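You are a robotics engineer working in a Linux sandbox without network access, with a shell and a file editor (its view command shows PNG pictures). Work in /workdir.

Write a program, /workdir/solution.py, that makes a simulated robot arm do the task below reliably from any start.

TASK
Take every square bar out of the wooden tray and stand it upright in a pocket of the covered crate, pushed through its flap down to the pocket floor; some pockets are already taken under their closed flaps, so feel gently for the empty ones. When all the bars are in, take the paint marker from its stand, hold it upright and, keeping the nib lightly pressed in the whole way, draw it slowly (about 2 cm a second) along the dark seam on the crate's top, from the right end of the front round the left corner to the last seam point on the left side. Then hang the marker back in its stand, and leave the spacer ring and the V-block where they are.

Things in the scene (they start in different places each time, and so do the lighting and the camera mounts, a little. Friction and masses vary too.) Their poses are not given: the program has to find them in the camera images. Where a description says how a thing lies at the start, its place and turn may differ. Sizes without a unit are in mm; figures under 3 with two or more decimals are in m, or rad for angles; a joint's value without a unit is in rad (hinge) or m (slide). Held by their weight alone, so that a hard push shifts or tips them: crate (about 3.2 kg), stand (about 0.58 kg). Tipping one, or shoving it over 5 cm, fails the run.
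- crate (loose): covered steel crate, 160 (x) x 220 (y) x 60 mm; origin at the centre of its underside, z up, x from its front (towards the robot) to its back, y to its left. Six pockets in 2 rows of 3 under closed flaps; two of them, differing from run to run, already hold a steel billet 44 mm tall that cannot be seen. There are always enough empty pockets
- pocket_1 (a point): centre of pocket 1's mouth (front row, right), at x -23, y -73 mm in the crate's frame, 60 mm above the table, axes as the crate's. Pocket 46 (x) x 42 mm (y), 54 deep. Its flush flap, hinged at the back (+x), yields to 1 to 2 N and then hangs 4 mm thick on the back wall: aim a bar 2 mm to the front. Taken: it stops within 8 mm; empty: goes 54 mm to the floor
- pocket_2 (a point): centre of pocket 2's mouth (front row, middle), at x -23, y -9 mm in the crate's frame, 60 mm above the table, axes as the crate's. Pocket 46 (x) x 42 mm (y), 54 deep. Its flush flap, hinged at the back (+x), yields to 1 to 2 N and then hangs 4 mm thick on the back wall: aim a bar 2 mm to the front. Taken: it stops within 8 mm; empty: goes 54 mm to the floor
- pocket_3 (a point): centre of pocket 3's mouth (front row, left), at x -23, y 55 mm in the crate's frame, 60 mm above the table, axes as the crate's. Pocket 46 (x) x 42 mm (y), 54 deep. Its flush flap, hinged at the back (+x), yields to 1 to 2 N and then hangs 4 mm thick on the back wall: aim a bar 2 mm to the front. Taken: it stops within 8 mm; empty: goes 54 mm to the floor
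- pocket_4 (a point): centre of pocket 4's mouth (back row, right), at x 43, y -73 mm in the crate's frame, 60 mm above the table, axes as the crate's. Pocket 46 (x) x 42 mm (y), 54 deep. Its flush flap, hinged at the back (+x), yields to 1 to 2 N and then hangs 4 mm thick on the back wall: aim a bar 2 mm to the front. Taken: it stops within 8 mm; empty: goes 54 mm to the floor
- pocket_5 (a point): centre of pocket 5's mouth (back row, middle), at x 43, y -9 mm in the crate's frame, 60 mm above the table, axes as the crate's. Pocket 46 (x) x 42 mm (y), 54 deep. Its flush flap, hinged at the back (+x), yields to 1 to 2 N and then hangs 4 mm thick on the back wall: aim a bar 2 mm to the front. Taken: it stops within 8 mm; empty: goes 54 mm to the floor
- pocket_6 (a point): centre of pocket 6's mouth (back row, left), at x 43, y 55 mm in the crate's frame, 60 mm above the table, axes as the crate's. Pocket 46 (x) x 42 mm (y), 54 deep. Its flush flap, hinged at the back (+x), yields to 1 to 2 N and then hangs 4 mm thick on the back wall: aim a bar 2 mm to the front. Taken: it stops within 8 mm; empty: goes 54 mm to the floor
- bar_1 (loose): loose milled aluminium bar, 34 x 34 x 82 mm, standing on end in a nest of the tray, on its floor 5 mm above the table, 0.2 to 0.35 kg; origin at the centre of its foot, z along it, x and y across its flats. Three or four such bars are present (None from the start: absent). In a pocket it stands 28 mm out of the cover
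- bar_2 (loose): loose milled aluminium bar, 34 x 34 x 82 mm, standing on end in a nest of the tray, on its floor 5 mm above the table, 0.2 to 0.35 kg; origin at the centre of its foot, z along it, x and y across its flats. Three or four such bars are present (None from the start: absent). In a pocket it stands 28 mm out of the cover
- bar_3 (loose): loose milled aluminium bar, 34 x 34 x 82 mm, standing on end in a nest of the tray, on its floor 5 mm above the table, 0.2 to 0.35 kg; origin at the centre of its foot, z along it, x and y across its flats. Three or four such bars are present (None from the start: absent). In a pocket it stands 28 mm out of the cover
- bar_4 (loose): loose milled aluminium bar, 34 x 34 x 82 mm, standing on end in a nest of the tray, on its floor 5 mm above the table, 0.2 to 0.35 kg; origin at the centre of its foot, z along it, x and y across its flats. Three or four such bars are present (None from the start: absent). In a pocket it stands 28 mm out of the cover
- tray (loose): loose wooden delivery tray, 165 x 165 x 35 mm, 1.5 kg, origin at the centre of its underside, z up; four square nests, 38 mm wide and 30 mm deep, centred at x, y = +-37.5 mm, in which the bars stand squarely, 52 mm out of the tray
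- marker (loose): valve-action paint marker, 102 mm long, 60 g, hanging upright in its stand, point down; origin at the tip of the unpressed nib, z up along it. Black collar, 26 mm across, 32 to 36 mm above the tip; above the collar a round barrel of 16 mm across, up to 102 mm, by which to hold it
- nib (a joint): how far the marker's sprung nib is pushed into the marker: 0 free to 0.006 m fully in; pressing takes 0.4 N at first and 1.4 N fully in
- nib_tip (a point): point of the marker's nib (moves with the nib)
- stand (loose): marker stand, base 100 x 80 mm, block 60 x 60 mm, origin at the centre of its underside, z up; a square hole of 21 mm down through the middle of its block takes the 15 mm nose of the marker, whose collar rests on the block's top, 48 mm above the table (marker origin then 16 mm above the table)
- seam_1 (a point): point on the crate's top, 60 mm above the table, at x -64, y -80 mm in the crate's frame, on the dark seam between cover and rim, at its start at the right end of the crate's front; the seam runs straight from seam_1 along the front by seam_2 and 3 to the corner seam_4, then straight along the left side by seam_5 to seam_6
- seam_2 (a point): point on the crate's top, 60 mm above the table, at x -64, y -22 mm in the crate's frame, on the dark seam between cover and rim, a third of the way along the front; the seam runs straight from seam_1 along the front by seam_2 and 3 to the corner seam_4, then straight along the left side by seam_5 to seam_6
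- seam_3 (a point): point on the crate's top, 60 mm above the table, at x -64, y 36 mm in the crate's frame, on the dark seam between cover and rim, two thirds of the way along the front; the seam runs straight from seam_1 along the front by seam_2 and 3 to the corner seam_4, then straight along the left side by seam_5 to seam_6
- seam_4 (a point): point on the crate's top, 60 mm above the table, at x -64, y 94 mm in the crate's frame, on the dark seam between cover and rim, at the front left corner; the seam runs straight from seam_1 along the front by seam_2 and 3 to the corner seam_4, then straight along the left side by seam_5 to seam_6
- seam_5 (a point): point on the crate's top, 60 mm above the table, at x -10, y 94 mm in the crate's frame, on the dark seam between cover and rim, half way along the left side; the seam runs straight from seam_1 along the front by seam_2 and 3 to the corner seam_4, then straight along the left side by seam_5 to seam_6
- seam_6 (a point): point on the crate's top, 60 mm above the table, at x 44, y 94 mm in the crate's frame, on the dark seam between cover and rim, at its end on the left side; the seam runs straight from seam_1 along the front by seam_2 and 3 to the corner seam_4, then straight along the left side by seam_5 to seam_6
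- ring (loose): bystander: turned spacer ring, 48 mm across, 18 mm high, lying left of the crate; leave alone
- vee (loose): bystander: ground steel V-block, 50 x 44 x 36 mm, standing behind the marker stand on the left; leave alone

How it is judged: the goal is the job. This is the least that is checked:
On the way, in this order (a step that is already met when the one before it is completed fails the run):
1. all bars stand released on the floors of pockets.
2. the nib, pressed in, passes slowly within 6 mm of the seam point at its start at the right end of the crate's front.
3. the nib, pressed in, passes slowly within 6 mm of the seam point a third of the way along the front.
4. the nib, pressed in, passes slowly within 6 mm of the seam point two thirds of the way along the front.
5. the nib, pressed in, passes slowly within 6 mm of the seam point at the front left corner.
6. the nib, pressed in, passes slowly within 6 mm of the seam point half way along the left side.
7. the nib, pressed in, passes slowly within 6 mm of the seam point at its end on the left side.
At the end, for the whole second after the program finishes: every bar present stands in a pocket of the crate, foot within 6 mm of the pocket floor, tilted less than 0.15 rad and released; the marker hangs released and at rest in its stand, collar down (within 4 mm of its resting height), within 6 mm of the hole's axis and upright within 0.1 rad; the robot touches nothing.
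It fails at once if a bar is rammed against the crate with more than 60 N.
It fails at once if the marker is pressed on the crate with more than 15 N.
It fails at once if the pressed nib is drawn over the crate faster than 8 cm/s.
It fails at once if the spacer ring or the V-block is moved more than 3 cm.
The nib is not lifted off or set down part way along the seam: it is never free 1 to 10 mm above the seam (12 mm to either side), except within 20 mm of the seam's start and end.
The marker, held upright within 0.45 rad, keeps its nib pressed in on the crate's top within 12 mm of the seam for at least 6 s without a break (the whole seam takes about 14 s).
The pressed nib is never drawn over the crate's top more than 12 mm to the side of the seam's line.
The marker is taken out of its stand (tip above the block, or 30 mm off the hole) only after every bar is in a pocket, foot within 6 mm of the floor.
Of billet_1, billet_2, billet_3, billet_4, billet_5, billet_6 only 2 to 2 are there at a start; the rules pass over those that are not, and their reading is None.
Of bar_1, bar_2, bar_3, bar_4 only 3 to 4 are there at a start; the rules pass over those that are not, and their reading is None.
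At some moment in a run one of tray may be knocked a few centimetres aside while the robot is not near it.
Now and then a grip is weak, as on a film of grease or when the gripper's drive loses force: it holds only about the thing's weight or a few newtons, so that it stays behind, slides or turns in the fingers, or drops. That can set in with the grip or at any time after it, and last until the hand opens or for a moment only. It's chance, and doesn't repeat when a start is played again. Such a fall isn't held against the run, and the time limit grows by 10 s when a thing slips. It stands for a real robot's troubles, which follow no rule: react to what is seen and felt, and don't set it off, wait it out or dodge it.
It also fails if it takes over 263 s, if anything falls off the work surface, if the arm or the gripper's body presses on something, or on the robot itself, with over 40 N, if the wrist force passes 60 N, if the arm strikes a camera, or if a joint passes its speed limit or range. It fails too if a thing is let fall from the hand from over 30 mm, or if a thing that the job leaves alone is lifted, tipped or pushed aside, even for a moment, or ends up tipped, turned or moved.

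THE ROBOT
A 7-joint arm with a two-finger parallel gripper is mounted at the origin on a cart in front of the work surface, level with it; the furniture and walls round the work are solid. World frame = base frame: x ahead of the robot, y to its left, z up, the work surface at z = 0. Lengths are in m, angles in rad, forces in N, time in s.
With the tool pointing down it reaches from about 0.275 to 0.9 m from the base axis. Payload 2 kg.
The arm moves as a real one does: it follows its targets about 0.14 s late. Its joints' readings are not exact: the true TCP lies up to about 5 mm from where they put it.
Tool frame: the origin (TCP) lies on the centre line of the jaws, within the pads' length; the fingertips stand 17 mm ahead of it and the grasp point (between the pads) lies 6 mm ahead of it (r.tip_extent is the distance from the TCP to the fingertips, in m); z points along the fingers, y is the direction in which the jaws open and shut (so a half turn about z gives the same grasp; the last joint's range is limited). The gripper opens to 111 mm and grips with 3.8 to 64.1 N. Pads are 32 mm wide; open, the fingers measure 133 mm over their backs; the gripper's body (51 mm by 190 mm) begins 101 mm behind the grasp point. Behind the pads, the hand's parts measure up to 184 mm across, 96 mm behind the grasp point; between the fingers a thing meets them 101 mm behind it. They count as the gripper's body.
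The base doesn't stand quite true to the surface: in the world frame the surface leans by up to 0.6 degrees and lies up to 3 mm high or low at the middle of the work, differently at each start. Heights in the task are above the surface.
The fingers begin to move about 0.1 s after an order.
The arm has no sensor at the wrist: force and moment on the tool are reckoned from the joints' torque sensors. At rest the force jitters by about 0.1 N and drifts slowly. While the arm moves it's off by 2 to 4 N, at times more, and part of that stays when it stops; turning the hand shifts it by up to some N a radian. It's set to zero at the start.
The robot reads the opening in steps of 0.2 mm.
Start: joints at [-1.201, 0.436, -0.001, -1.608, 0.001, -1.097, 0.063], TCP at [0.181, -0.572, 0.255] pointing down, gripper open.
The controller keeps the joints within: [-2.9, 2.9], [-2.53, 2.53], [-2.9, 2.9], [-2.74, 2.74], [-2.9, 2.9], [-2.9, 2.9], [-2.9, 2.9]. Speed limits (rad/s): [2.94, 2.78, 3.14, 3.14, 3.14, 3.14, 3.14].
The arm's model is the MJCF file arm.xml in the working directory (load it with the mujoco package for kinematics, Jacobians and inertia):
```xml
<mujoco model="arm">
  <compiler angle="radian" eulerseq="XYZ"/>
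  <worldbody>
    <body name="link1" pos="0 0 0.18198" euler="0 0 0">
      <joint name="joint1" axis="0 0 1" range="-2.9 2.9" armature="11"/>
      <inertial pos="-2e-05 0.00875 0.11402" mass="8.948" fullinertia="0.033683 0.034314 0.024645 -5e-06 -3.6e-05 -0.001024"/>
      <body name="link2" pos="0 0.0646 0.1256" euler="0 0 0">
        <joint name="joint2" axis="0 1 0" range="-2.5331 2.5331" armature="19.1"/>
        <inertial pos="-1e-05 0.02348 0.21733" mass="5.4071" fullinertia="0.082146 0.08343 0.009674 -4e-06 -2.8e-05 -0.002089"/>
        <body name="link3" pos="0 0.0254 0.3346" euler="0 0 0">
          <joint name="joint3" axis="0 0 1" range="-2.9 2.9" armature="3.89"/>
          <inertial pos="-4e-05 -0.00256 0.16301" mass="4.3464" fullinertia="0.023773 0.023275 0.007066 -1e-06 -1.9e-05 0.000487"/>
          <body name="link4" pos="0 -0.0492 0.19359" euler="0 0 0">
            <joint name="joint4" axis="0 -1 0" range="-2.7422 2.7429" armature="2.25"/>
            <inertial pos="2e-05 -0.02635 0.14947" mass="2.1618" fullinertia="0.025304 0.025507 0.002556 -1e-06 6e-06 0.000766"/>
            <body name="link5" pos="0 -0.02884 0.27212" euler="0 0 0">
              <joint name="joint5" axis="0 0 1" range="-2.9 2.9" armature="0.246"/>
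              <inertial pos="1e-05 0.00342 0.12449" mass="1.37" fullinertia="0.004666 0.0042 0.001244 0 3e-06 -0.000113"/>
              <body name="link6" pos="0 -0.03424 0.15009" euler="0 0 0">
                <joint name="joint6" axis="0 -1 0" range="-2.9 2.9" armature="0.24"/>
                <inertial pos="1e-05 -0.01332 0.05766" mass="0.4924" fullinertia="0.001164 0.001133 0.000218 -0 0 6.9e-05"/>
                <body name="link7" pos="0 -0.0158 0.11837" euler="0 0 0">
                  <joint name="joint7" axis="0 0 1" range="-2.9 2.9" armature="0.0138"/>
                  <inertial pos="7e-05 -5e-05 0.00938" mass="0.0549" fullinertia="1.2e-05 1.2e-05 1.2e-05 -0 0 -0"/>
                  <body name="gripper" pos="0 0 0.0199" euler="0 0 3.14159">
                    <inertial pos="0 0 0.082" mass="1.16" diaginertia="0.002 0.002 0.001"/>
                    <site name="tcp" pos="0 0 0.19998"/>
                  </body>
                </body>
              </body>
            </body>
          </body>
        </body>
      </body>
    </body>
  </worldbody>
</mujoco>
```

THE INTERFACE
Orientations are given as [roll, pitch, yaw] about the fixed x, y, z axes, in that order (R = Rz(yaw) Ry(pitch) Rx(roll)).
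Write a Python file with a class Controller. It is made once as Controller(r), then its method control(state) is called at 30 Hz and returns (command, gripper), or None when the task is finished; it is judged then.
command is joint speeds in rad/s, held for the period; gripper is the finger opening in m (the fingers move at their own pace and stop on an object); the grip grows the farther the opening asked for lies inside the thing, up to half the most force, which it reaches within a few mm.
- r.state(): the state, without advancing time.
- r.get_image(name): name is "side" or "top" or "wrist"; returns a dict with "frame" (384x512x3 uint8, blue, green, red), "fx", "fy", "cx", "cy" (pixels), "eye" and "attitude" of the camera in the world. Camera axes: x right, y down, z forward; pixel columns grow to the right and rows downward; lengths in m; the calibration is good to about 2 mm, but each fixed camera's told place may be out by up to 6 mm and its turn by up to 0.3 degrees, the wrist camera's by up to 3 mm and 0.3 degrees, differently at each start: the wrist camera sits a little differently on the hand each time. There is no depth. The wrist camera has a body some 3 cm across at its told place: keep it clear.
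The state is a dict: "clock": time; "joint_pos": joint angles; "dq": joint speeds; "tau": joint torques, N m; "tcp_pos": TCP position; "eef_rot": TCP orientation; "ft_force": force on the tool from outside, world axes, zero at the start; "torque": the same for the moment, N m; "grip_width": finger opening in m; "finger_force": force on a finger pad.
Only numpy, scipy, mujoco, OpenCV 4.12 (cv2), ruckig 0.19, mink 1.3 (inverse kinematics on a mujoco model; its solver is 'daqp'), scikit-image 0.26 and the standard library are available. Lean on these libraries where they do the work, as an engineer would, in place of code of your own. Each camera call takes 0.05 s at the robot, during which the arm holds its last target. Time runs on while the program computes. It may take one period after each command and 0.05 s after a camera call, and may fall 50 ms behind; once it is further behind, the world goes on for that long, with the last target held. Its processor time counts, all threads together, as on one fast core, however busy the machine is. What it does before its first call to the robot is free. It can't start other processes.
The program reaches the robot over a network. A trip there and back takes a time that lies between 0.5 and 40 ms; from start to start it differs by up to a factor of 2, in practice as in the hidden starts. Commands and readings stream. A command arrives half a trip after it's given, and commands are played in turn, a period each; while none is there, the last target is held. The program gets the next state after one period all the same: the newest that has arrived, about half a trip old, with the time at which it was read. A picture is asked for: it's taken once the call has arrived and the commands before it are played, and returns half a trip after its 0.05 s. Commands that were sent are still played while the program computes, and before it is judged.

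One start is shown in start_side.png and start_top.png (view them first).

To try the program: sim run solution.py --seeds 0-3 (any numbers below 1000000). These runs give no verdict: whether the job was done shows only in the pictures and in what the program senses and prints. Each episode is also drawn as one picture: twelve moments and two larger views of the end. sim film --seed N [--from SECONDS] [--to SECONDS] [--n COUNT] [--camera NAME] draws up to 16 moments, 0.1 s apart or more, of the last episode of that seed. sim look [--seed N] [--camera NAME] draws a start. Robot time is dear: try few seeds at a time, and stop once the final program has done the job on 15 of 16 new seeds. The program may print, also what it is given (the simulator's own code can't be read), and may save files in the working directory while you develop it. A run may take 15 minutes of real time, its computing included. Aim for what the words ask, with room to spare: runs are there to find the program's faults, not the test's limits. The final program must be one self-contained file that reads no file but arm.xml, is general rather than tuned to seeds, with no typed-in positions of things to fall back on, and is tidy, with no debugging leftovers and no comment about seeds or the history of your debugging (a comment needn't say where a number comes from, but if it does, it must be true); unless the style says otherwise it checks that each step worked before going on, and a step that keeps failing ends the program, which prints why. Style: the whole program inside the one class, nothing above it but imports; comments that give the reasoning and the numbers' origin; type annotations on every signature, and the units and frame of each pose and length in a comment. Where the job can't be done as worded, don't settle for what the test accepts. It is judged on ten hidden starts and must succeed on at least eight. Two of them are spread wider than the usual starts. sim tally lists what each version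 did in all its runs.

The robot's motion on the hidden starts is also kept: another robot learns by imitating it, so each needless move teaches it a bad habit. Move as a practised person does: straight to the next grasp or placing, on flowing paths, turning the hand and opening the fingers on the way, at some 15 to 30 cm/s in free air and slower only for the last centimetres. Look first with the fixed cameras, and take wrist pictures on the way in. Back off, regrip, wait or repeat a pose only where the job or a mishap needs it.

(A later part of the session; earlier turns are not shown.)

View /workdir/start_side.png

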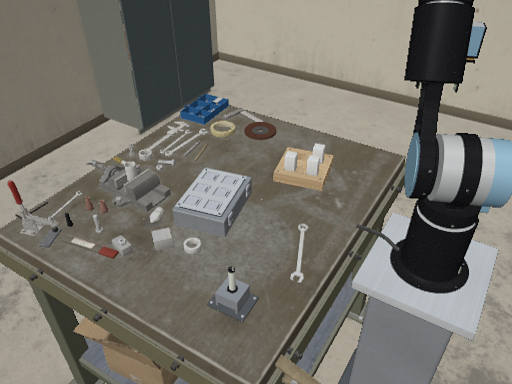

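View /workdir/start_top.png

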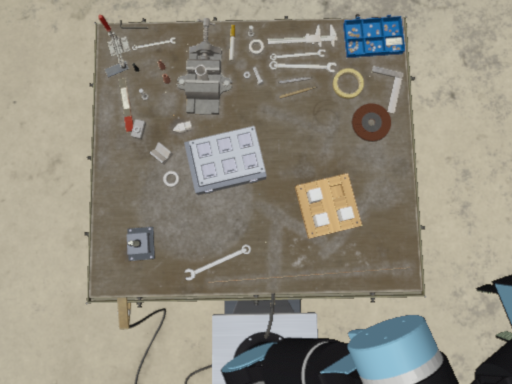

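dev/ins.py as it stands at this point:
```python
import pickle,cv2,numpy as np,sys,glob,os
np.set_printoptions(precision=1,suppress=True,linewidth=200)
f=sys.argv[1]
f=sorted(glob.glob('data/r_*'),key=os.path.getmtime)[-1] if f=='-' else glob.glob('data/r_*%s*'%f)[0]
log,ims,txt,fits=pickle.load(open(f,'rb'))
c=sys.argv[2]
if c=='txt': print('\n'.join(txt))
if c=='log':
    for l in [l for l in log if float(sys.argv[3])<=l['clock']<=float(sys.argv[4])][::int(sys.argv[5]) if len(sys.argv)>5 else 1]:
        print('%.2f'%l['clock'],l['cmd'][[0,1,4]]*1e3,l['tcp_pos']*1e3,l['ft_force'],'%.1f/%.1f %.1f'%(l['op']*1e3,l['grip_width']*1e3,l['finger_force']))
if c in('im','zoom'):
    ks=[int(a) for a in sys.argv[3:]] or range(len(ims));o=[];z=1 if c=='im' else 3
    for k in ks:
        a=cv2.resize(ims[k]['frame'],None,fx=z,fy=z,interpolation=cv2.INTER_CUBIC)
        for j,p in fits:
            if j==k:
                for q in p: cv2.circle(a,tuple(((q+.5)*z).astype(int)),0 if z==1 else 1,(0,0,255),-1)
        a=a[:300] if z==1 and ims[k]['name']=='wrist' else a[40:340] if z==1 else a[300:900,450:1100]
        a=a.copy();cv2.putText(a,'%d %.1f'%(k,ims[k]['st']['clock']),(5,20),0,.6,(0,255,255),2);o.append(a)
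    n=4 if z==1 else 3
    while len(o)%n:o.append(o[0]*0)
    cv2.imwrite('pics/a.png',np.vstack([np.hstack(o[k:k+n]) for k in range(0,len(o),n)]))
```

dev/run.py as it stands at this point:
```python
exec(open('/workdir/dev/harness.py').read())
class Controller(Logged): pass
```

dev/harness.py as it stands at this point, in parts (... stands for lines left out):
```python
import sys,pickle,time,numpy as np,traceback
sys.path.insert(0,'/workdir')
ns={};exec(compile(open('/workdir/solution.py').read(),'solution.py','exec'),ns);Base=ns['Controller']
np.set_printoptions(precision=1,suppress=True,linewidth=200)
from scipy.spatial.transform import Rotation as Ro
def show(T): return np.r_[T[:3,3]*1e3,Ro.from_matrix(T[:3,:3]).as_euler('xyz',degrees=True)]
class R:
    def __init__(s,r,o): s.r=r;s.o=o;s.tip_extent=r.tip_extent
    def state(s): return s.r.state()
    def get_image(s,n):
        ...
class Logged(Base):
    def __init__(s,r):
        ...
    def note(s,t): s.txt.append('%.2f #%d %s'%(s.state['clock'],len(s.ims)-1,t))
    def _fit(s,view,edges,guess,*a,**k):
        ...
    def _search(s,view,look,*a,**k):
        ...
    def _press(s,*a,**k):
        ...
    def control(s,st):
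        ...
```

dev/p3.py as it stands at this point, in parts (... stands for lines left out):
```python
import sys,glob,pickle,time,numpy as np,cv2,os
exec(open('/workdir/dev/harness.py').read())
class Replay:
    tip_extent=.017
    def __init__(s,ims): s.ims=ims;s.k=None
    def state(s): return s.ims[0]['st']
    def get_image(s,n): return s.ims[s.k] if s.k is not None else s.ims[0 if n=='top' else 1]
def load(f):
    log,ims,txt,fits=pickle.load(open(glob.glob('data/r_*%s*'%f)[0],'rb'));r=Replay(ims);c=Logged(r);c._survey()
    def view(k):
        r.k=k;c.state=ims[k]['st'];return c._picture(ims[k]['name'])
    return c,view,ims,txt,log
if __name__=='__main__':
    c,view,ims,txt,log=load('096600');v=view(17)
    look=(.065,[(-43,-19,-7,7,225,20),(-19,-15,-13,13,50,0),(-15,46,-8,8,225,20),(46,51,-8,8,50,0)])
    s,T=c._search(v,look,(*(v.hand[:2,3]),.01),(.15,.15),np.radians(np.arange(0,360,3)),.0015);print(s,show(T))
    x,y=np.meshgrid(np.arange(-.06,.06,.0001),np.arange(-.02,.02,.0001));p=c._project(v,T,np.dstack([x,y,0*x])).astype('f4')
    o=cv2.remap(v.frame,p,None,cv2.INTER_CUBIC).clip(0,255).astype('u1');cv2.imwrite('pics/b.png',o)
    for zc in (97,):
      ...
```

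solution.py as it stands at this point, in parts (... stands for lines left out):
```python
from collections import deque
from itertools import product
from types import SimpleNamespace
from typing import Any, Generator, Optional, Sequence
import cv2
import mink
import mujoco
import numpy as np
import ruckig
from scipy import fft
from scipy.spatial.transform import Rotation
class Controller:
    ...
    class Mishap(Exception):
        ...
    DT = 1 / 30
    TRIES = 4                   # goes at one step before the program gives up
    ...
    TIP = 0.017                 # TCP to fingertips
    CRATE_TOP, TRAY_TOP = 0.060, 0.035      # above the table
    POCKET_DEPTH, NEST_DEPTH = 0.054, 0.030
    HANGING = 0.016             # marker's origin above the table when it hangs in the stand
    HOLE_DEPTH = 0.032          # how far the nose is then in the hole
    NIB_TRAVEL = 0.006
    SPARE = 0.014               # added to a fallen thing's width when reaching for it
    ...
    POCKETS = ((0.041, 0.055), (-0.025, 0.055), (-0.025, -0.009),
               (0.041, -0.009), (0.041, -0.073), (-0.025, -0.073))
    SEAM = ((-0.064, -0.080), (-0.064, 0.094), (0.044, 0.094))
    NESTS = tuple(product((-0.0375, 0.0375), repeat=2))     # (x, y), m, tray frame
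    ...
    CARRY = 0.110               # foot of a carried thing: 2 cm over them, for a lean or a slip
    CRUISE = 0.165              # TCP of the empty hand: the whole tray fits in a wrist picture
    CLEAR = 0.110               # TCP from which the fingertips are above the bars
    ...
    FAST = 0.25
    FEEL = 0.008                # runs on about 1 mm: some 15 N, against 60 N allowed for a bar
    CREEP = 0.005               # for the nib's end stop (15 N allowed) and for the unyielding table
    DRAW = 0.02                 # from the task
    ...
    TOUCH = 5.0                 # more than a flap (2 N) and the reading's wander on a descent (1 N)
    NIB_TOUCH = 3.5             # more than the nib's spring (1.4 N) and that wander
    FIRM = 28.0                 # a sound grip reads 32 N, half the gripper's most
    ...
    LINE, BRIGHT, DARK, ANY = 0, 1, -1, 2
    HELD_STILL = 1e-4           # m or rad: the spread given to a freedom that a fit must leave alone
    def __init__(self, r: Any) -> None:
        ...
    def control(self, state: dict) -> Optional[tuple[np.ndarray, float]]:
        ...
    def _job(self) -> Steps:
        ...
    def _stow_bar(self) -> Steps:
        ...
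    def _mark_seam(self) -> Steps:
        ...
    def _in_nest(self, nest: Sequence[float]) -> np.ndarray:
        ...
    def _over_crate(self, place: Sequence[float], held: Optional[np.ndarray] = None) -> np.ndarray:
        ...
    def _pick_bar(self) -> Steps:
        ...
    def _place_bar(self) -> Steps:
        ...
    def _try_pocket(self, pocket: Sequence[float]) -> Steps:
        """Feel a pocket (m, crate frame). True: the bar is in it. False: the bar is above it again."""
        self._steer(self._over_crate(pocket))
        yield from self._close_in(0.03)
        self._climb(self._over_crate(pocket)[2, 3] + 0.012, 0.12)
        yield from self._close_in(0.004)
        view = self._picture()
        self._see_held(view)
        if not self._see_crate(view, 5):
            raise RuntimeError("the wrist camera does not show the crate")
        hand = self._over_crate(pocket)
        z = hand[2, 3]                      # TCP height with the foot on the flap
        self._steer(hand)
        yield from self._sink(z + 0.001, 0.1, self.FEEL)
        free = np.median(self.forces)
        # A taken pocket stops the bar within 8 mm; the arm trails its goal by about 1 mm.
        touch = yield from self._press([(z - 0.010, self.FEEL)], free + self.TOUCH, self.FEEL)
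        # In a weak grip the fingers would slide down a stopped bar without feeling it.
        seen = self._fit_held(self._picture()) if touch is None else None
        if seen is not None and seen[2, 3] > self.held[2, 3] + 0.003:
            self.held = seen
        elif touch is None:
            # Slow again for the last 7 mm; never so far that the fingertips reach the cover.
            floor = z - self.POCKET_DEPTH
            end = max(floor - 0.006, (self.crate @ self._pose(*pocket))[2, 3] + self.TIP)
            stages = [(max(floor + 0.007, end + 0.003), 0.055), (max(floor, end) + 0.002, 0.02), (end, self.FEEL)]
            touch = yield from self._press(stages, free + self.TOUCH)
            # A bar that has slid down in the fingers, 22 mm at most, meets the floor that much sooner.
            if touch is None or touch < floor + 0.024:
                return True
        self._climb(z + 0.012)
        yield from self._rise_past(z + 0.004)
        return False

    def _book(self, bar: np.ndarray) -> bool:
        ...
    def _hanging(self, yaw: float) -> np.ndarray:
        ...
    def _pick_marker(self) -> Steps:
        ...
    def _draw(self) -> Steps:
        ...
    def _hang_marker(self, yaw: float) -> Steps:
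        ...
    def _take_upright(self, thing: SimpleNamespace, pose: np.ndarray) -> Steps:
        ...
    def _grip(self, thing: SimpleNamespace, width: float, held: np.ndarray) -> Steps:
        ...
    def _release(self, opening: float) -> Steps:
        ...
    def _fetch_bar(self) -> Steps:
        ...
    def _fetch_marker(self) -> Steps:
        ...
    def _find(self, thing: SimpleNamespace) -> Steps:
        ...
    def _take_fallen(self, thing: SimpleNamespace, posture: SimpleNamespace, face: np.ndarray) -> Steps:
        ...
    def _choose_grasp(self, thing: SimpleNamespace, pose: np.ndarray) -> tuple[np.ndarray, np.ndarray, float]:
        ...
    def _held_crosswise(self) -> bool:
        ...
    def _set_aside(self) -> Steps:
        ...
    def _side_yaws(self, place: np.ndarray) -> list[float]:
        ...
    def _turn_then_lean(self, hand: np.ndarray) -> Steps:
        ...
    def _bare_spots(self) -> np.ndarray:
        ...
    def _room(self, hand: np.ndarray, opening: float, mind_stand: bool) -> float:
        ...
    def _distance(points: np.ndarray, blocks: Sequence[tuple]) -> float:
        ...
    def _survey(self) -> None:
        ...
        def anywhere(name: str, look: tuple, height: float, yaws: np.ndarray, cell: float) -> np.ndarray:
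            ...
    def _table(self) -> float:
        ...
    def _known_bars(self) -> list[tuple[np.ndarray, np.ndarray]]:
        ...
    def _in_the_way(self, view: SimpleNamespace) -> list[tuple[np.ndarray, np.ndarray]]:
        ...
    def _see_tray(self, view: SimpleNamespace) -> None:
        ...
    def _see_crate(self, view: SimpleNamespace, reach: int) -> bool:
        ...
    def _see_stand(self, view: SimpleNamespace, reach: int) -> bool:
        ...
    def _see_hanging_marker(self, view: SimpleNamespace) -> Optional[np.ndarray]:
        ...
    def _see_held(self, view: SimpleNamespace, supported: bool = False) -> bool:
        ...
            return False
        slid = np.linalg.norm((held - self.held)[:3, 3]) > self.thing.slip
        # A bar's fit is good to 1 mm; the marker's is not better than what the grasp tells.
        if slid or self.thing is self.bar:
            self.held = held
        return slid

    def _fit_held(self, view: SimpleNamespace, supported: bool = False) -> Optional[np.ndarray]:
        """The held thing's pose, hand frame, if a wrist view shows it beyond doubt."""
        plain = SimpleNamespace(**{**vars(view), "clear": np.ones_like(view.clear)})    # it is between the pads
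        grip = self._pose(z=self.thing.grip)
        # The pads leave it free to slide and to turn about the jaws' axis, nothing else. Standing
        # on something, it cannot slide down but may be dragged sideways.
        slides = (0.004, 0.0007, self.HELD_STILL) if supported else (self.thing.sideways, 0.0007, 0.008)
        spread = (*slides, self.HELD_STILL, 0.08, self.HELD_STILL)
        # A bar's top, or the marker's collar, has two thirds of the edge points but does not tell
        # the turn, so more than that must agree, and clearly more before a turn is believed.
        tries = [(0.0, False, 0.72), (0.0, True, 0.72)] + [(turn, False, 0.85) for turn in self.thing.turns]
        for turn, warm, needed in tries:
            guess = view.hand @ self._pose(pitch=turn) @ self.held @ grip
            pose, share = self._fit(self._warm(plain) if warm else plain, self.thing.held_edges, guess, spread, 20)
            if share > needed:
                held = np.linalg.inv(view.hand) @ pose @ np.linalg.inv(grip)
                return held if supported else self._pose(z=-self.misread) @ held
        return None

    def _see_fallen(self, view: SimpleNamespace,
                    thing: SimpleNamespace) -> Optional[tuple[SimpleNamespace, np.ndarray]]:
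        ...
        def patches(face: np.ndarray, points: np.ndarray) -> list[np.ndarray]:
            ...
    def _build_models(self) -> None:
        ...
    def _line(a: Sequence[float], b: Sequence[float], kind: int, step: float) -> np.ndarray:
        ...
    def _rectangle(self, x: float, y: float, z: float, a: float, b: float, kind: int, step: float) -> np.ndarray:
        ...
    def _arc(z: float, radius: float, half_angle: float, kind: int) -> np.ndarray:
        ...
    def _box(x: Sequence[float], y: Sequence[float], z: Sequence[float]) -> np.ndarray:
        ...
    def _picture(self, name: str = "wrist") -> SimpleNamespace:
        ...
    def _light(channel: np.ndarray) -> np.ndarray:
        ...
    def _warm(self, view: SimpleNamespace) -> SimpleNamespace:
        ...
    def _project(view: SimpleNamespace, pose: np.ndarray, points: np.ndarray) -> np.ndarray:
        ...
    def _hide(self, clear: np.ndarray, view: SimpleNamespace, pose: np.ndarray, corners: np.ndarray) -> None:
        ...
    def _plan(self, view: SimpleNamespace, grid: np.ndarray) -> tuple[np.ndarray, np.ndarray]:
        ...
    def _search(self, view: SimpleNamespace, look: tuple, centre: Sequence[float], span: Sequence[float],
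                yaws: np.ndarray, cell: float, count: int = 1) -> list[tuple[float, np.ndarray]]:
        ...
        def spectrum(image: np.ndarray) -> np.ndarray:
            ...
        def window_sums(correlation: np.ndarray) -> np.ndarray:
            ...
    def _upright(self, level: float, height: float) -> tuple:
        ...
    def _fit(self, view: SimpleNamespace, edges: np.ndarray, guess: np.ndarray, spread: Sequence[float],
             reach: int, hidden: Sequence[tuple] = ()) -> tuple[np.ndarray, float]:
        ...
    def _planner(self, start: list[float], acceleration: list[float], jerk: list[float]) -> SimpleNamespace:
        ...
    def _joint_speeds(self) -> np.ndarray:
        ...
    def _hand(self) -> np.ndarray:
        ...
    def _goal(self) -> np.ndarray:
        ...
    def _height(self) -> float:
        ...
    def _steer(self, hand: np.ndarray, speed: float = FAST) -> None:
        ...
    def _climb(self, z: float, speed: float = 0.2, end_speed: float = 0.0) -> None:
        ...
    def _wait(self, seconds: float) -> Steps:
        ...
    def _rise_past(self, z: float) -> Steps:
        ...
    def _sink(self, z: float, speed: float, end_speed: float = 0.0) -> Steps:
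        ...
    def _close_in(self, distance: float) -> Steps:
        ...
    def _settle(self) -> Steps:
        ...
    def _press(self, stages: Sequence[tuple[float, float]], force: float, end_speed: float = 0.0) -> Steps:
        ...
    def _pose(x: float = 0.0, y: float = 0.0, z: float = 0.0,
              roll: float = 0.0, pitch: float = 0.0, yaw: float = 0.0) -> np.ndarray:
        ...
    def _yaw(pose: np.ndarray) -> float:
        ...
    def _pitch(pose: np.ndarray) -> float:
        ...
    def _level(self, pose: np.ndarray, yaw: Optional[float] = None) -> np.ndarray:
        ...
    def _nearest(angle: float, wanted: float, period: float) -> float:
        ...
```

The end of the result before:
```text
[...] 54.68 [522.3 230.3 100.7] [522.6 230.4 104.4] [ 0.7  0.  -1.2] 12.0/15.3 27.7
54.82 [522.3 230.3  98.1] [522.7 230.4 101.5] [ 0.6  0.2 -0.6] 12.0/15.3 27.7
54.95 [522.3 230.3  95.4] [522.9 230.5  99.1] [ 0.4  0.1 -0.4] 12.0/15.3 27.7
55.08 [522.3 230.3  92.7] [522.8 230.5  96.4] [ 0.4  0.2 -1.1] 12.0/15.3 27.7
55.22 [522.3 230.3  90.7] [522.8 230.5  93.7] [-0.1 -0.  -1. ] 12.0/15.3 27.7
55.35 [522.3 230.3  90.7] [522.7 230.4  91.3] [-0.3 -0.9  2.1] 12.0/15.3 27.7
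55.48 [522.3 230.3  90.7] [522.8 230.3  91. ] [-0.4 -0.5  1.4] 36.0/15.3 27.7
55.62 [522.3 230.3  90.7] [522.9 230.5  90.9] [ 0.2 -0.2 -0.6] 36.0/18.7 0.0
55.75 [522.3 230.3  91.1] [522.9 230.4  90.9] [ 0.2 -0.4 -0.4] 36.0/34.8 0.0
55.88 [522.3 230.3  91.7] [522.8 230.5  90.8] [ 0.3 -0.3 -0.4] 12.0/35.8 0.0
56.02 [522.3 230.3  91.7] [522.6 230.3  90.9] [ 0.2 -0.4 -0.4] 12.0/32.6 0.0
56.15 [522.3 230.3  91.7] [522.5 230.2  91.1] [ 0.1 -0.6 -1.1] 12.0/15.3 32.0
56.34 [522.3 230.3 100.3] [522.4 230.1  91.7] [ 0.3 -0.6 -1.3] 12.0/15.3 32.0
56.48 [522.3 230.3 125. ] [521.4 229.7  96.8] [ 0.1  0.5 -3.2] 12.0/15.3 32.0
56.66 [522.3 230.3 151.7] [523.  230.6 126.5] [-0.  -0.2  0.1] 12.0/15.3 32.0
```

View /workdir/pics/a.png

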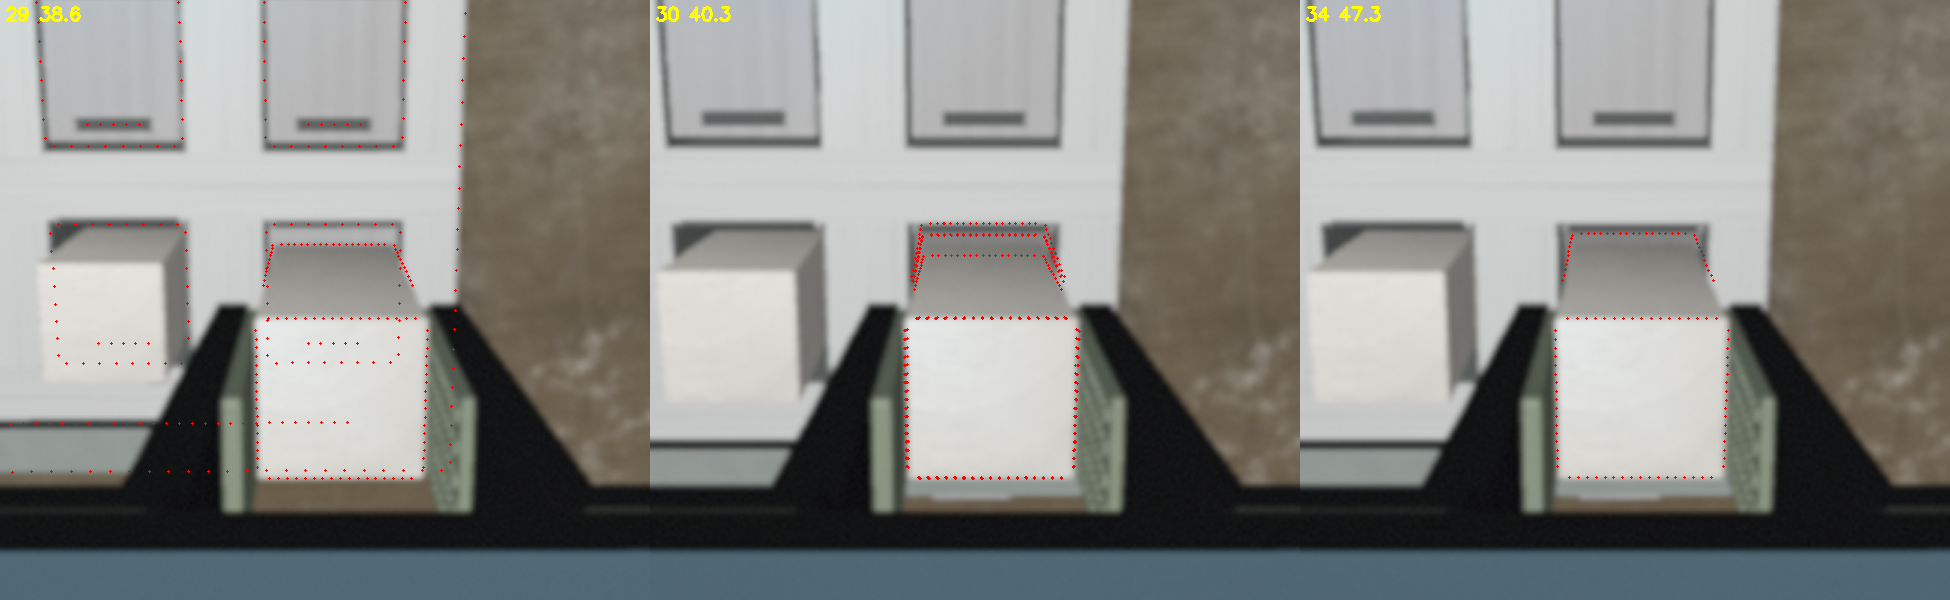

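```bash
cd /workdir && python - <<'E'
exec(open('dev/ed.py').read())
rep('''        # In a weak grip the fingers would slide down a stopped bar without feeling it.
        seen = self._fit_held(self._picture()) if touch is None else None
        if seen is not None and seen[2, 3] > self.held[2, 3] + 0.003:
            self.held = seen
        elif touch is None:
''','''        # In a weak grip the fingers would slide down a stopped bar without feeling it.
        if touch is None and not self._see_pushed_up(self._picture()):
''')
rep('''    def _fit_held(self''','''    def _see_pushed_up(self, view: SimpleNamespace) -> bool:
        """Whether the held bar has slid up in the fingers, by its top alone: its foot is in a pocket."""
        bar, spread = view.hand @ self.held, (0.0003, 0.0003, 0.008, *3 * [self.HELD_STILL])
        pose, share = self._fit(view, self.bar.top, bar, spread, 5)
        pushed = share > 0.7 and pose[2, 3] > bar[2, 3] + 0.003
        if pushed:
            self.held = np.linalg.inv(view.hand) @ pose
        return pushed

    def _fit_held(self''')
save()
E
cat > dev/p11.py <<'E'
import sys;sys.path.insert(0,'dev')
from p3 import *
for f in sorted(glob.glob('data/r_22*')):
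    f=f[7:-4]
    c,view,ims,txt,log=load(f);o=[]
    for t in txt:
        if 'press' in t and t.endswith('None') and t.count('.')==2:
            k=int(t.split('#')[1].split()[0])+1
            if ims[k]['held'] is None: continue
            for dz in (0,-.004):
                c.held=c._pose(z=dz)@ims[k]['held'];c.txt=[];p=c._see_pushed_up(view(k));x=c.txt[-1]
                o.append('%s %s %s'%(int(p),x.split('q=')[1][:4],x.split('d=[')[1].replace(']',' ').split()[2]))
    print(f,o)
E
python dev/p11.py
```

```text
220511792 ['0 0.89 -0.1', '1 0.89 3.9', '0 0.91 -0.', '1 0.91 4.', '0 0.89 1.3', '1 0.89 5.2', '0 0.89 0.1', '1 0.89 4.1']
220602610 ['0 0.91 0.', '1 0.91 4.', '0 0.89 -0.1', '1 0.89 4.', '0 0.86 0.', '1 0.86 4.', '0 0.89 0.5', '1 0.89 4.5']
220986508 ['0 0.91 0.9', '1 0.91 4.8', '0 0.91 0.3', '1 0.91 4.4', '0 0.91 -0.1', '1 0.91 3.9', '0 0.91 -0.1', '1 0.91 3.9']
221018570 ['0 0.86 0.3', '1 0.86 4.1', '0 0.91 -0.1', '1 0.91 4.', '0 0.86 -0.1', '1 0.86 3.8']
221356516 ['0 0.89 -2.6', '0 0.89 1.3', '0 0.86 0.1', '1 0.86 4.']
221436310 ['0 0.91 -0.2', '1 0.91 3.8', '0 0.91 0.8', '1 0.91 4.7', '0 0.91 1.1', '1 0.91 5.']
221440611 ['0 0.86 0.2', '1 0.86 4.1', '0 0.89 0.9', '1 0.89 4.8', '0 0.89 0.9', '1 0.89 4.9']
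221469292 ['0 0.91 -0.6', '1 0.91 3.4', '0 0.91 -0.1', '1 0.91 3.9', '0 0.91 1.1', '1 0.91 5.', '0 0.91 -0.', '1 0.91 3.9']
221714285 ['0 0.89 -0.', '1 0.89 3.9', '0 0.89 1.5', '1 0.89 5.5', '0 0.89 0.4', '1 0.89 4.3']
221719831 ['0 0.89 -0.5', '1 0.89 3.5', '0 0.91 0.8', '1 0.91 4.7', '0 0.91 0.1', '1 0.91 4.']
221745187 ['0 0.89 -0.1', '1 0.89 3.9', '0 0.89 -0.', '1 0.89 4.', '0 0.89 0.5', '1 0.89 4.5', '0 0.89 0.', '1 0.89 4.']
221754408 ['0 0.83 0.2', '1 0.83 4.1', '0 0.86 -0.', '1 0.86 3.9', '0 0.86 -0.2', '1 0.86 3.7', '0 0.91 -0.2', '1 0.91 3.8', '0 0.91 -0.2', '1 0.91 3.8']
```

```bash
cd /workdir && cat > dev/probe.py <<'E'
h=open('/workdir/dev/harness.py').read().replace("open('/workdir/solution.py').read()","open('/workdir/solution.py').read().replace('                yield\\n        return True','                yield\\n            yield from self.probe()\\n        return True').replace('        # From here on the marker counts','        yield from self.probe()\\n        # From here on the marker counts')")
exec(h)
class Controller(Logged):
    def probe(s):
        yield from s._wait(.5)
        z=s._height();t=s.state['tcp_pos'][2];f=np.median(s.forces)
        o=yield from s._press([(z-.008,.003)],f+2.5)
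        print('probe: end stop %.1f mm below'%((t-o)*1e3) if o else 'none')
        s._climb(z);yield from s._wait(.5)
E
sim run dev/probe.py --seeds 107-109
```

```text
seed 107: ran (65.63 s, 0.05 s of it while the program computed)
  peaks (forces smoothed over 0.04 s; joint_speed as a share of its limit): {'wrist_N': 20.74, 'joint_speed': 0.19}
  printed:
    probe: end stop 1.9 mm below
    probe: end stop 2.2 mm below
    probe: end stop 0.6 mm below
    Done: 3 bars stand in the crate, the seam is drawn, the marker is back.
    /workdir/data/r_221929106.pkl
seed 108: ran (76.87 s)
  peaks (forces smoothed over 0.04 s; joint_speed as a share of its limit): {'wrist_N': 19.99, 'joint_speed': 0.22}
  printed:
    probe: end stop 2.3 mm below
    probe: end stop 2.6 mm below
    probe: end stop 0.7 mm below
    Done: 4 bars stand in the crate, the seam is drawn, the marker is back.
    /workdir/data/r_221950937.pkl
seed 109: ran (76.47 s)
  peaks (forces smoothed over 0.04 s; joint_speed as a share of its limit): {'wrist_N': 14.16, 'joint_speed': 0.29}
  printed:
    probe: end stop 2.4 mm below
    probe: end stop 2.5 mm below
    probe: end stop 0.8 mm below
    Done: 4 bars stand in the crate, the seam is drawn, the marker is back.
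    /workdir/data/r_221958190.pkl
seed 107 drawn, picture: /workdir/pics/film_41_107.png
seed 108 drawn, picture: /workdir/pics/film_41_108.png
seed 109 drawn, picture: /workdir/pics/film_41_109.png
3 run
```

```bash
cd /workdir && for f in 221929106 221950937 221958190; do echo $f; python dev/ins.py $f txt | grep -E "crate_edges|press" | tail -22 | sed 's/fit ..crate_edges..//' | cut -c1-190; done; python dev/ins.py 221929106 log 48 60 10
```

```text
221929106
30.87 #23 press [90.  85.  77.3] -> 81.9
36.59 #29  [517.6 -14.8  61.9   0.4  -0.1   6.2] q=0.98 d=[-0.  -0.9  1.  -0.2  0.1  0.1] hand [  64.3   77.1 -122.9    0.4   -0.1    0.5]
38.48 #29 press [134.2 124.2] -> 130.3
40.17 #29 press [124.7] -> 130.4
40.67 #30  [517.4 -15.4  61.7   0.3  -0.1   6.1] q=0.92 d=[-0.3 -0.5 -0.2 -0.1 -0.  -0. ] hand [ 64.7  79.2 -70.4   0.3  -0.2  -0. ]
41.73 #31  [517.3 -15.3  61.6   0.3  -0.1   6.1] q=0.92 d=[-0.1  0.1 -0.1 -0.  -0.  -0. ] hand [ 63.6  63.4 -71.2   0.3  -0.1  -0. ]
42.77 #32  [517.1 -15.1  61.5   0.3  -0.1   6.1] q=0.91 d=[-0.2  0.2 -0.1 -0.   0.  -0. ] hand [ 63.5  43.6 -71.3   0.3  -0.1  -0. ]
43.83 #33  [516.9 -14.9  61.3   0.2  -0.1   6.1] q=0.91 d=[-0.2  0.2 -0.2 -0.1  0.   0. ] hand [ 63.3  23.8 -71.5   0.2  -0.1  -0. ]
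44.88 #34  [516.7 -14.8  61.2   0.2  -0.1   6.1] q=0.90 d=[-0.2  0.2 -0.1 -0.  -0.  -0. ] hand [ 63.3   4.1 -71.6   0.2  -0.1  -0. ]
45.93 #35  [516.6 -14.6  61.1   0.2  -0.1   6.1] q=0.89 d=[-0.1  0.1 -0.2  0.  -0.  -0. ] hand [ 63.2 -15.8 -71.7   0.2  -0.1  -0.1]
46.98 #36  [516.4 -14.5  60.9   0.2  -0.1   6.1] q=0.90 d=[-0.2  0.2 -0.2  0.  -0.  -0. ] hand [ 63.  -35.6 -71.8   0.2  -0.1  -0.1]
48.03 #37  [516.2 -14.4  60.6   0.2  -0.    6.1] q=0.91 d=[-0.2  0.1 -0.3  0.   0.1  0. ] hand [ 62.8 -55.6 -71.9   0.2  -0.   -0.1]
49.08 #38  [516.  -14.3  60.3   0.2  -0.    6.1] q=0.90 d=[-0.2  0.1 -0.3 -0.  -0.  -0. ] hand [ 62.7 -75.4 -72.1   0.2  -0.   -0.1]
51.37 #38 press [124.1] -> 129.9
51.87 #39  [515.8 -14.2  60.2   0.4   0.1   6.1] q=0.89 d=[-0.2  0.1 -0.1  0.2  0.2 -0. ] hand [ 63.3 -92.4 -71.3   0.4   0.1  -0.1]
52.92 #40  [515.9 -14.   60.2   0.5   0.2   6.1] q=0.90 d=[ 0.1  0.1 -0.   0.1  0.1  0. ] hand [ 46.4 -92.6 -72.4   0.5   0.2  -0. ]
53.98 #41  [515.9 -13.9  59.9   0.4   0.4   6.1] q=0.89 d=[ 0.   0.1 -0.4 -0.1  0.2 -0. ] hand [ 26.5 -92.7 -72.8   0.4   0.4  -0. ]
55.02 #42  [515.9 -13.9  59.4   0.2   0.2   6.1] q=0.95 d=[ 0.   0.1 -0.5 -0.2 -0.2  0. ] hand [  6.5 -92.9 -72.8   0.2   0.2   0. ]
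56.08 #43  [515.8 -13.8  58.8  -0.   -0.2   6.2] q=0.97 d=[-0.1  0.  -0.6 -0.2 -0.3  0.1] hand [-13.5 -93.1 -72.4  -0.   -0.2   0.1]
57.12 #44  [515.7 -13.7  59.    0.   -0.3   6.2] q=0.98 d=[-0.   0.2  0.2  0.1 -0.1  0. ] hand [-33.6 -93.3 -71.4   0.   -0.3   0.1]
58.74 #44 press [122.7] -> 129.9
63.33 #45 press [111.  98.  88.] -> 92.3
221950937
42.49 #30 press [91.8 86.8 79.5] -> 82.8
47.64 #36  [498.2  89.4  63.8   0.7  -0.7  -5.2] q=0.94 d=[-0.1 -0.5  0.1  0.   0.  -0. ] hand [  61.6   78.7 -121.     0.8   -0.6    0.4]
49.77 #36 press [135. 125.] -> 130.1
51.57 #36 press [124.5] -> 130.0
52.07 #37  [498.2  88.8  63.4   0.8  -0.7  -5.2] q=0.87 d=[-0.  -0.5 -0.4  0.  -0.1 -0. ] hand [ 64.3  79.6 -68.6   0.8  -0.8  -0. ]
53.12 #38  [497.9  89.   63.4   0.8  -0.8  -5.2] q=0.87 d=[-0.3  0.1 -0.1  0.  -0.   0. ] hand [ 63.   63.3 -69.2   0.8  -0.7  -0. ]
54.17 #39  [497.7  89.2  63.3   0.8  -0.7  -5.2] q=0.88 d=[-0.3  0.2 -0.1 -0.   0.1  0. ] hand [ 62.8  43.4 -69.4   0.8  -0.6  -0. ]
55.22 #40  [497.4  89.3  63.2   0.7  -0.6  -5.2] q=0.88 d=[-0.3  0.2 -0.1 -0.   0.1 -0. ] hand [ 62.5  23.4 -69.8   0.7  -0.6  -0. ]
56.27 #41  [497.   89.6  63.1   0.7  -0.7  -5.3] q=0.86 d=[-0.4  0.2 -0.1 -0.1 -0.  -0. ] hand [ 62.2   3.6 -70.1   0.7  -0.6  -0.1]
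57.32 #42  [496.7  89.7  62.9   0.7  -0.6  -5.2] q=0.88 d=[-0.3  0.1 -0.1  0.   0.1  0. ] hand [ 61.9 -16.1 -70.4   0.7  -0.5  -0. ]
58.37 #43  [496.4  89.9  62.8   0.7  -0.6  -5.2] q=0.86 d=[-0.3  0.1 -0.2 -0.  -0.  -0. ] hand [ 61.5 -36.2 -70.7   0.7  -0.5  -0. ]
59.42 #44  [496.1  90.   62.6   0.7  -0.5  -5.2] q=0.89 d=[-0.3  0.1 -0.2 -0.   0.1 -0. ] hand [ 61.3 -55.9 -70.9   0.6  -0.5  -0. ]
60.48 #45  [495.9  90.1  62.5   0.7  -0.3  -5.2] q=0.88 d=[-0.3  0.1 -0.1  0.1  0.2  0. ] hand [ 61.  -75.9 -71.1   0.7  -0.2  -0. ]
62.92 #45 press [125.8] -> 131.3
63.42 #46  [495.6  90.2  62.3   0.8  -0.2  -5.2] q=0.86 d=[-0.3  0.1 -0.2  0.1  0.1 -0. ] hand [ 61.5 -92.8 -71.2   0.8  -0.2  -0. ]
64.47 #47  [495.7  90.4  62.3   0.8  -0.2  -5.2] q=0.85 d=[ 0.1  0.2 -0.   0.   0.   0. ] hand [ 44.6 -93.1 -71.9   0.8  -0.1  -0. ]
65.53 #48  [495.7  90.6  62.2   0.8  -0.2  -5.3] q=0.90 d=[ 0.   0.2 -0.  -0.1 -0.  -0. ] hand [ 24.7 -93.1 -72.    0.8  -0.1  -0. ]
66.58 #49  [495.8  90.8  62.    0.6  -0.2  -5.2] q=0.95 d=[ 0.   0.2 -0.3 -0.2 -0.   0. ] hand [  4.7 -93.1 -72.2   0.6  -0.2  -0. ]
67.63 #50  [495.7  90.9  61.7   0.5  -0.3  -5.2] q=0.89 d=[-0.   0.2 -0.3 -0.1 -0.   0. ] hand [-15.3 -93.2 -72.    0.5  -0.2   0. ]
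68.68 #51  [495.8  91.1  61.6   0.5  -0.4  -5.1] q=0.97 d=[-0.   0.2 -0.1 -0.1 -0.1  0.1] hand [-35.3 -93.3 -71.8   0.4  -0.3   0.1]
70.23 #51 press [125.1] -> 132.5
74.62 #52 press [113.3 100.3  90.3] -> 95.1
221958190
39.39 #30 press [94.7 89.7 82. ] -> 86.3
46.35 #36  [580.4 -19.8  65.2  -0.2  -0.6  -5.3] q=0.96 d=[-0.1 -0.2  0.2 -0.  -0.  -0. ] hand [  62.6   77.7 -121.    -0.2   -0.4    0.3]
48.27 #36 press [137.9 127.9] -> 133.8
50.10 #36 press [128.2] -> 133.7
50.60 #37  [580.2 -20.1  64.8  -0.2  -0.6  -5.3] q=0.94 d=[-0.1 -0.3 -0.4  0.  -0.  -0. ] hand [ 64.3  79.7 -70.8  -0.2  -0.6  -0. ]
51.65 #38  [580.1 -19.9  64.8  -0.3  -0.6  -5.3] q=0.94 d=[-0.1  0.2 -0.  -0.  -0.  -0. ] hand [ 63.   63.7 -71.2  -0.3  -0.5  -0. ]
52.70 #39  [580.  -19.8  64.8  -0.3  -0.6  -5.3] q=0.96 d=[-0.1  0.2  0.  -0.   0.  -0. ] hand [ 63.   43.8 -71.1  -0.3  -0.5  -0. ]
53.75 #40  [579.9 -19.6  64.7  -0.3  -0.5  -5.4] q=0.94 d=[-0.1  0.1 -0.   0.   0.  -0. ] hand [ 63.   24.1 -71.2  -0.3  -0.5  -0. ]
54.80 #41  [579.7 -19.4  64.7  -0.4  -0.5  -5.4] q=0.93 d=[-0.2  0.2 -0.1 -0.1  0.  -0. ] hand [ 62.5   4.2 -71.2  -0.4  -0.4  -0.1]
55.85 #42  [579.5 -19.3  64.5  -0.3  -0.5  -5.4] q=0.94 d=[-0.2  0.1 -0.1  0.  -0.  -0. ] hand [ 62.6 -15.8 -71.1  -0.3  -0.5  -0.1]
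56.91 #43  [579.4 -19.1  64.4  -0.4  -0.5  -5.4] q=0.93 d=[-0.1  0.1 -0.1 -0.1  0.   0. ] hand [ 62.5 -35.5 -70.9  -0.4  -0.4  -0.1]
57.96 #44  [579.2 -19.   64.3  -0.4  -0.5  -5.4] q=0.94 d=[-0.2  0.1 -0.2 -0.  -0.  -0. ] hand [ 62.3 -55.6 -70.8  -0.4  -0.4  -0.1]
59.01 #45  [579.1 -18.9  64.2  -0.4  -0.3  -5.4] q=0.95 d=[-0.1  0.1 -0.1  0.   0.2 -0. ] hand [ 62.3 -75.5 -70.6  -0.4  -0.3  -0.1]
61.42 #45 press [126.6] -> 132.3
61.92 #46  [579.  -18.8  64.2  -0.3  -0.1  -5.4] q=0.94 d=[-0.1  0.   0.   0.   0.2  0. ] hand [ 63.  -92.9 -69.9  -0.3  -0.1  -0.1]
62.98 #47  [579.1 -18.7  64.   -0.2  -0.   -5.4] q=0.92 d=[ 0.   0.1 -0.2  0.1  0.  -0. ] hand [ 46.  -92.9 -71.2  -0.2   0.   -0.1]
64.03 #48  [579.1 -18.7  63.8  -0.2   0.1  -5.4] q=0.90 d=[ 0.   0.  -0.2  0.1  0.1 -0. ] hand [ 26.1 -93.1 -71.4  -0.2   0.1  -0.1]
65.08 #49  [579.1 -18.7  63.2  -0.4  -0.3  -5.4] q=0.85 d=[-0.   0.  -0.6 -0.2 -0.3  0. ] hand [  6.  -93.2 -71.9  -0.4  -0.2  -0. ]
66.13 #50  [579.  -18.6  63.1  -0.4  -0.5  -5.3] q=0.84 d=[-0.1  0.1 -0.1 -0.  -0.2  0.1] hand [-14.  -93.3 -71.1  -0.4  -0.4   0. ]
67.18 #51  [579.1 -18.5  63.3  -0.5  -0.5  -5.3] q=0.95 d=[ 0.   0.1  0.2 -0.   0.   0. ] hand [-33.9 -93.5 -70.9  -0.5  -0.4   0.1]
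68.90 #51 press [126.1] -> 133.3
74.22 #52 press [111.4  98.4  88.4] -> 92.7
48.00 [447.5  36.8 132.5] [447.8  33.6 132.5] [2.2 2.6 2. ] 12.0/15.3 32.0
48.38 [446.7  43.4 132.3] [447.2  40.1 132.4] [2.9 1.8 1.7] 12.0/15.3 32.0
48.72 [446.   50.1 132.4] [446.4  46.8 132.4] [2.  1.  1.3] 12.0/15.3 32.0
49.05 [445.3  56.7 132.4] [445.7  53.4 132.4] [2.  1.9 1.3] 12.0/15.3 32.0
49.43 [444.6  63.3 132.1] [445.   60.  132.3] [1.6 1.8 0. ] 12.0/15.3 32.0
49.77 [443.9  70.  132.1] [444.   66.7 132.3] [1.8 1.6 0.2] 12.0/15.3 32.0
50.10 [443.7  71.2 132.1] [443.6  71.3 132.1] [ 1.   1.6 -0.4] 12.0/15.3 32.0
50.43 [443.7  71.2 132.1] [443.8  71.4 132.1] [ 0.8  1.8 -0.4] 12.0/15.3 32.0
50.77 [443.7  71.2 131.1] [443.6  71.3 131.6] [ 0.9  2.  -0.3] 12.0/15.3 32.0
51.10 [443.7  71.2 130.1] [444.1  71.5 130.8] [0.8 1.9 0.4] 12.0/15.3 32.0
51.43 [443.7  71.2 130.6] [444.1  71.5 129.7] [1.1 2.1 3. ] 12.0/15.3 32.0
51.77 [443.7  71.2 132.1] [442.8  71.1 131.2] [ 1.5  2.6 -0.3] 12.0/15.3 32.0
52.15 [447.9  71.7 132.6] [444.5  71.2 132.6] [ 0.9  2.8 -0.4] 12.0/15.3 32.0
52.48 [454.5  72.5 132.6] [451.3  72.  132.8] [ 1.   3.1 -0.4] 12.0/15.3 32.0
52.82 [461.1  73.3 132.5] [457.8  72.9 132.6] [ 1.1  3.1 -0.3] 12.0/15.3 32.0
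53.21 [467.7  74.1 132.7] [464.4  73.6 132.7] [ 1.   3.2 -0.3] 12.0/15.3 32.0
53.54 [474.3  74.9 132.7] [471.   74.5 132.6] [ 1.4  3.2 -0.2] 12.0/15.3 32.0
53.88 [481.   75.7 132.6] [477.6  75.3 132.6] [ 1.4  3.8 -0.3] 12.0/15.3 32.0
54.26 [487.6  76.5 132.2] [484.2  76.1 132.4] [1.8 3.3 0. ] 12.0/15.3 32.0
54.59 [494.2  77.3 132.1] [490.9  76.9 132.1] [2.4 2.6 0.8] 12.0/15.3 32.0
54.92 [500.8  78.1 132.1] [497.5  77.6 132.1] [2.  2.2 0.6] 12.0/15.3 32.0
55.31 [507.4  78.9 131.2] [504.1  78.4 131.8] [1.6 2.3 1.2] 12.0/15.3 32.0
55.64 [514.1  79.7 131.2] [510.7  79.2 131.1] [ 1.4  1.6 -0.1] 12.0/15.3 32.0
55.98 [520.7  80.5 131.1] [517.4  80.  131.2] [ 1.8  2.3 -0. ] 12.0/15.3 32.0
56.36 [527.3  81.3 130.3] [524.   80.8 130.8] [1.2 2.5 0.6] 12.0/15.3 32.0
56.69 [533.9  82.1 130.3] [530.6  81.6 130.3] [1.  2.4 0.1] 12.0/15.3 32.0
57.02 [540.5  82.9 130.4] [537.2  82.5 130.3] [1.4 2.7 0.7] 12.0/15.3 32.0
57.41 [547.2  83.7 130.7] [543.8  83.3 130.6] [1.7 2.5 1.4] 12.0/15.3 32.0
57.74 [549.6  84.  130.7] [549.5  84.  130.5] [1.5 2.9 1.8] 12.0/15.3 32.0
58.08 [549.6  84.  130.7] [549.5  84.  130.5] [1.6 2.8 1.9] 12.0/15.3 32.0
58.41 [549.6  84.  129.9] [549.6  84.  130.6] [1.5 2.6 1.7] 12.0/15.3 32.0
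58.74 [549.6  84.  129. ] [550.1  84.1 129.9] [1.2 2.5 4.4] 12.0/15.3 32.0
59.08 [549.6  84.  130.7] [550.   84.  129.7] [2.2 2.7 6.3] 12.0/15.3 32.0
59.41 [549.6  84.  144.7] [549.7  84.  130. ] [3.1 2.9 3. ] 12.0/15.3 32.0
59.74 [545.9 101.3 185. ] [549.6  84.9 174.1] [ 2.5  2.6 -0. ] 12.0/15.3 32.0
```

```bash
cd /workdir && cat > dev/p12.py <<'E'
import sys;sys.path.insert(0,'dev')
h=open('/workdir/dev/p3.py').read().split("if __name__")[0]
exec(h.replace("exec(open('/workdir/dev/harness.py').read())","""exec(open('/workdir/dev/harness.py').read().replace("open('/workdir/solution.py').read()","open('/workdir/solution.py').read().replace('        agree = found &','        self.dbg=(found,error-slopes@change,slopes,normal,guess@self._pose(*shift))\\\\n        agree = found &')"))"""))
np.set_printoptions(precision=2)
A=None;rows=[]
for f in '221929106 221950937 221958190 221754408 221719831 221745187 221714285 221469292 221436310 221440611'.split():
    c,view,ims,txt,log=load(f);E=c.crate_edges;P=E[:,:3]*1e3;D=E[:,3:6];K=E[:,6]
    alongy=abs(D[:,1])>.5;fx=np.where(P[:,0]>10,43,-23);fy=np.array([-73,-9,55])[np.abs(P[:,1:2]-np.array([-73,-9,55])).argmin(1)]
    seam=(K==0)&((abs(P[:,0]+64)<.1)|(abs(P[:,1]-94)<.1));outer=K==1;fl=~seam&~outer;dx=P[:,0]-fx;dy=P[:,1]-fy
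    handle=fl&alongy&(abs(dx)<19)
    G={'seamF':(seam&alongy,0),'seamL':(seam&~alongy,1),'oF':(outer&alongy&(P[:,0]<0),0),'oB':(outer&alongy&(P[:,0]>0),0),'oL':(outer&~alongy&(P[:,1]>0),1),'oR':(outer&~alongy&(P[:,1]<0),1),
      'fF':(fl&alongy&(dx<-19),0),'fB':(fl&alongy&(dx>19),0),'fL':(fl&~alongy&(dy>0),1),'fR':(fl&~alongy&(dy<0),1),'h':(handle,0),'hz':(handle,2),'fFz':(fl&alongy&(dx<-19),2),'fBz':(fl&alongy&(dx>19),2),'fSz':(fl&~alongy,2),'oz':(outer,2)}
    placed=[]
    for t in txt:
        k=int(t.split('#')[1].split()[0])
        if k<2: continue
        if 'crate_edges' in t or 'bar.top' in t:
            v=np.array(t.split('] [')[1].split(']')[0].split(),float);T=c._pose(*v[:3]/1e3,*np.radians(v[3:]))
            if 'bar.top' in t:
                if v[1]>-200 and float(t.split('q=')[1][:4])>.55: placed.append(T)
                continue
            c.placed=placed;c.held=ims[k]['held'];c.thing=c.bar if ims[k]['st']['grip_width']>.025 else c.marker;V=view(k)
            Base._fit(c,V,E,T,(.01,.01,.01,.02,.02,.05),2,c._in_the_way(V));found,err,S,N,T=c.dbg
            w=found/(1+(err/.5)**2);p0=c._project(V,T,E[:,:3])
            J=np.stack([((c._project(V,T,E[:,:3]+1e-3*np.eye(3)[a])-p0)*N).sum(1)*m for m,a in G.values()],1)
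            sw=np.sqrt(w)[:,None];Q,_=np.linalg.qr(S*sw);proj=lambda X:X*sw-Q@(Q.T@(X*sw))
            rows.append((proj(J),proj(err[:,None])))
J=np.vstack([r[0] for r in rows]);e=np.vstack([r[1] for r in rows])[:,0];print(len(rows),'views')
for use in (11,12,16):
    pr=np.ones(use)*.1;pr[:2]=300
    x=np.linalg.solve(J[:,:use].T@J[:,:use]+np.diag(pr),J[:,:use].T@e);print({k:round(float(v),2) for k,v in zip(G,x)},(e**2).sum(),((e-J[:,:use]@x)**2).sum())
E
python dev/p12.py; python dev/ins.py 221929106 zoom 44 >/dev/null;python dev/ins.py 221929106 im 30 39 42 44
```

View /workdir/pics/a.png

```text
245 views
{'seamF': -0.0, 'seamL': 0.0, 'oF': -0.11, 'oB': 0.47, 'oL': 0.14, 'oR': -0.55, 'fF': 0.37, 'fB': 0.5, 'fL': -0.18, 'fR': -0.1, 'h': 0.38} 2147.415609990364 1403.7853562875648
{'seamF': -0.0, 'seamL': 0.0, 'oF': -0.1, 'oB': 0.45, 'oL': 0.14, 'oR': -0.53, 'fF': 0.37, 'fB': 0.49, 'fL': -0.17, 'fR': -0.09, 'h': 0.29, 'hz': -0.59} 2147.415609990364 1385.141669240942
{'seamF': -0.0, 'seamL': 0.0, 'oF': -0.14, 'oB': 0.23, 'oL': 0.18, 'oR': -0.25, 'fF': 0.2, 'fB': 0.34, 'fL': -0.04, 'fR': 0.03, 'h': 0.15, 'hz': -1.05, 'fFz': -0.68, 'fBz': -0.36, 'fSz': -0.55, 'oz': -0.17} 2147.415609990364 1312.4773733071593
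```

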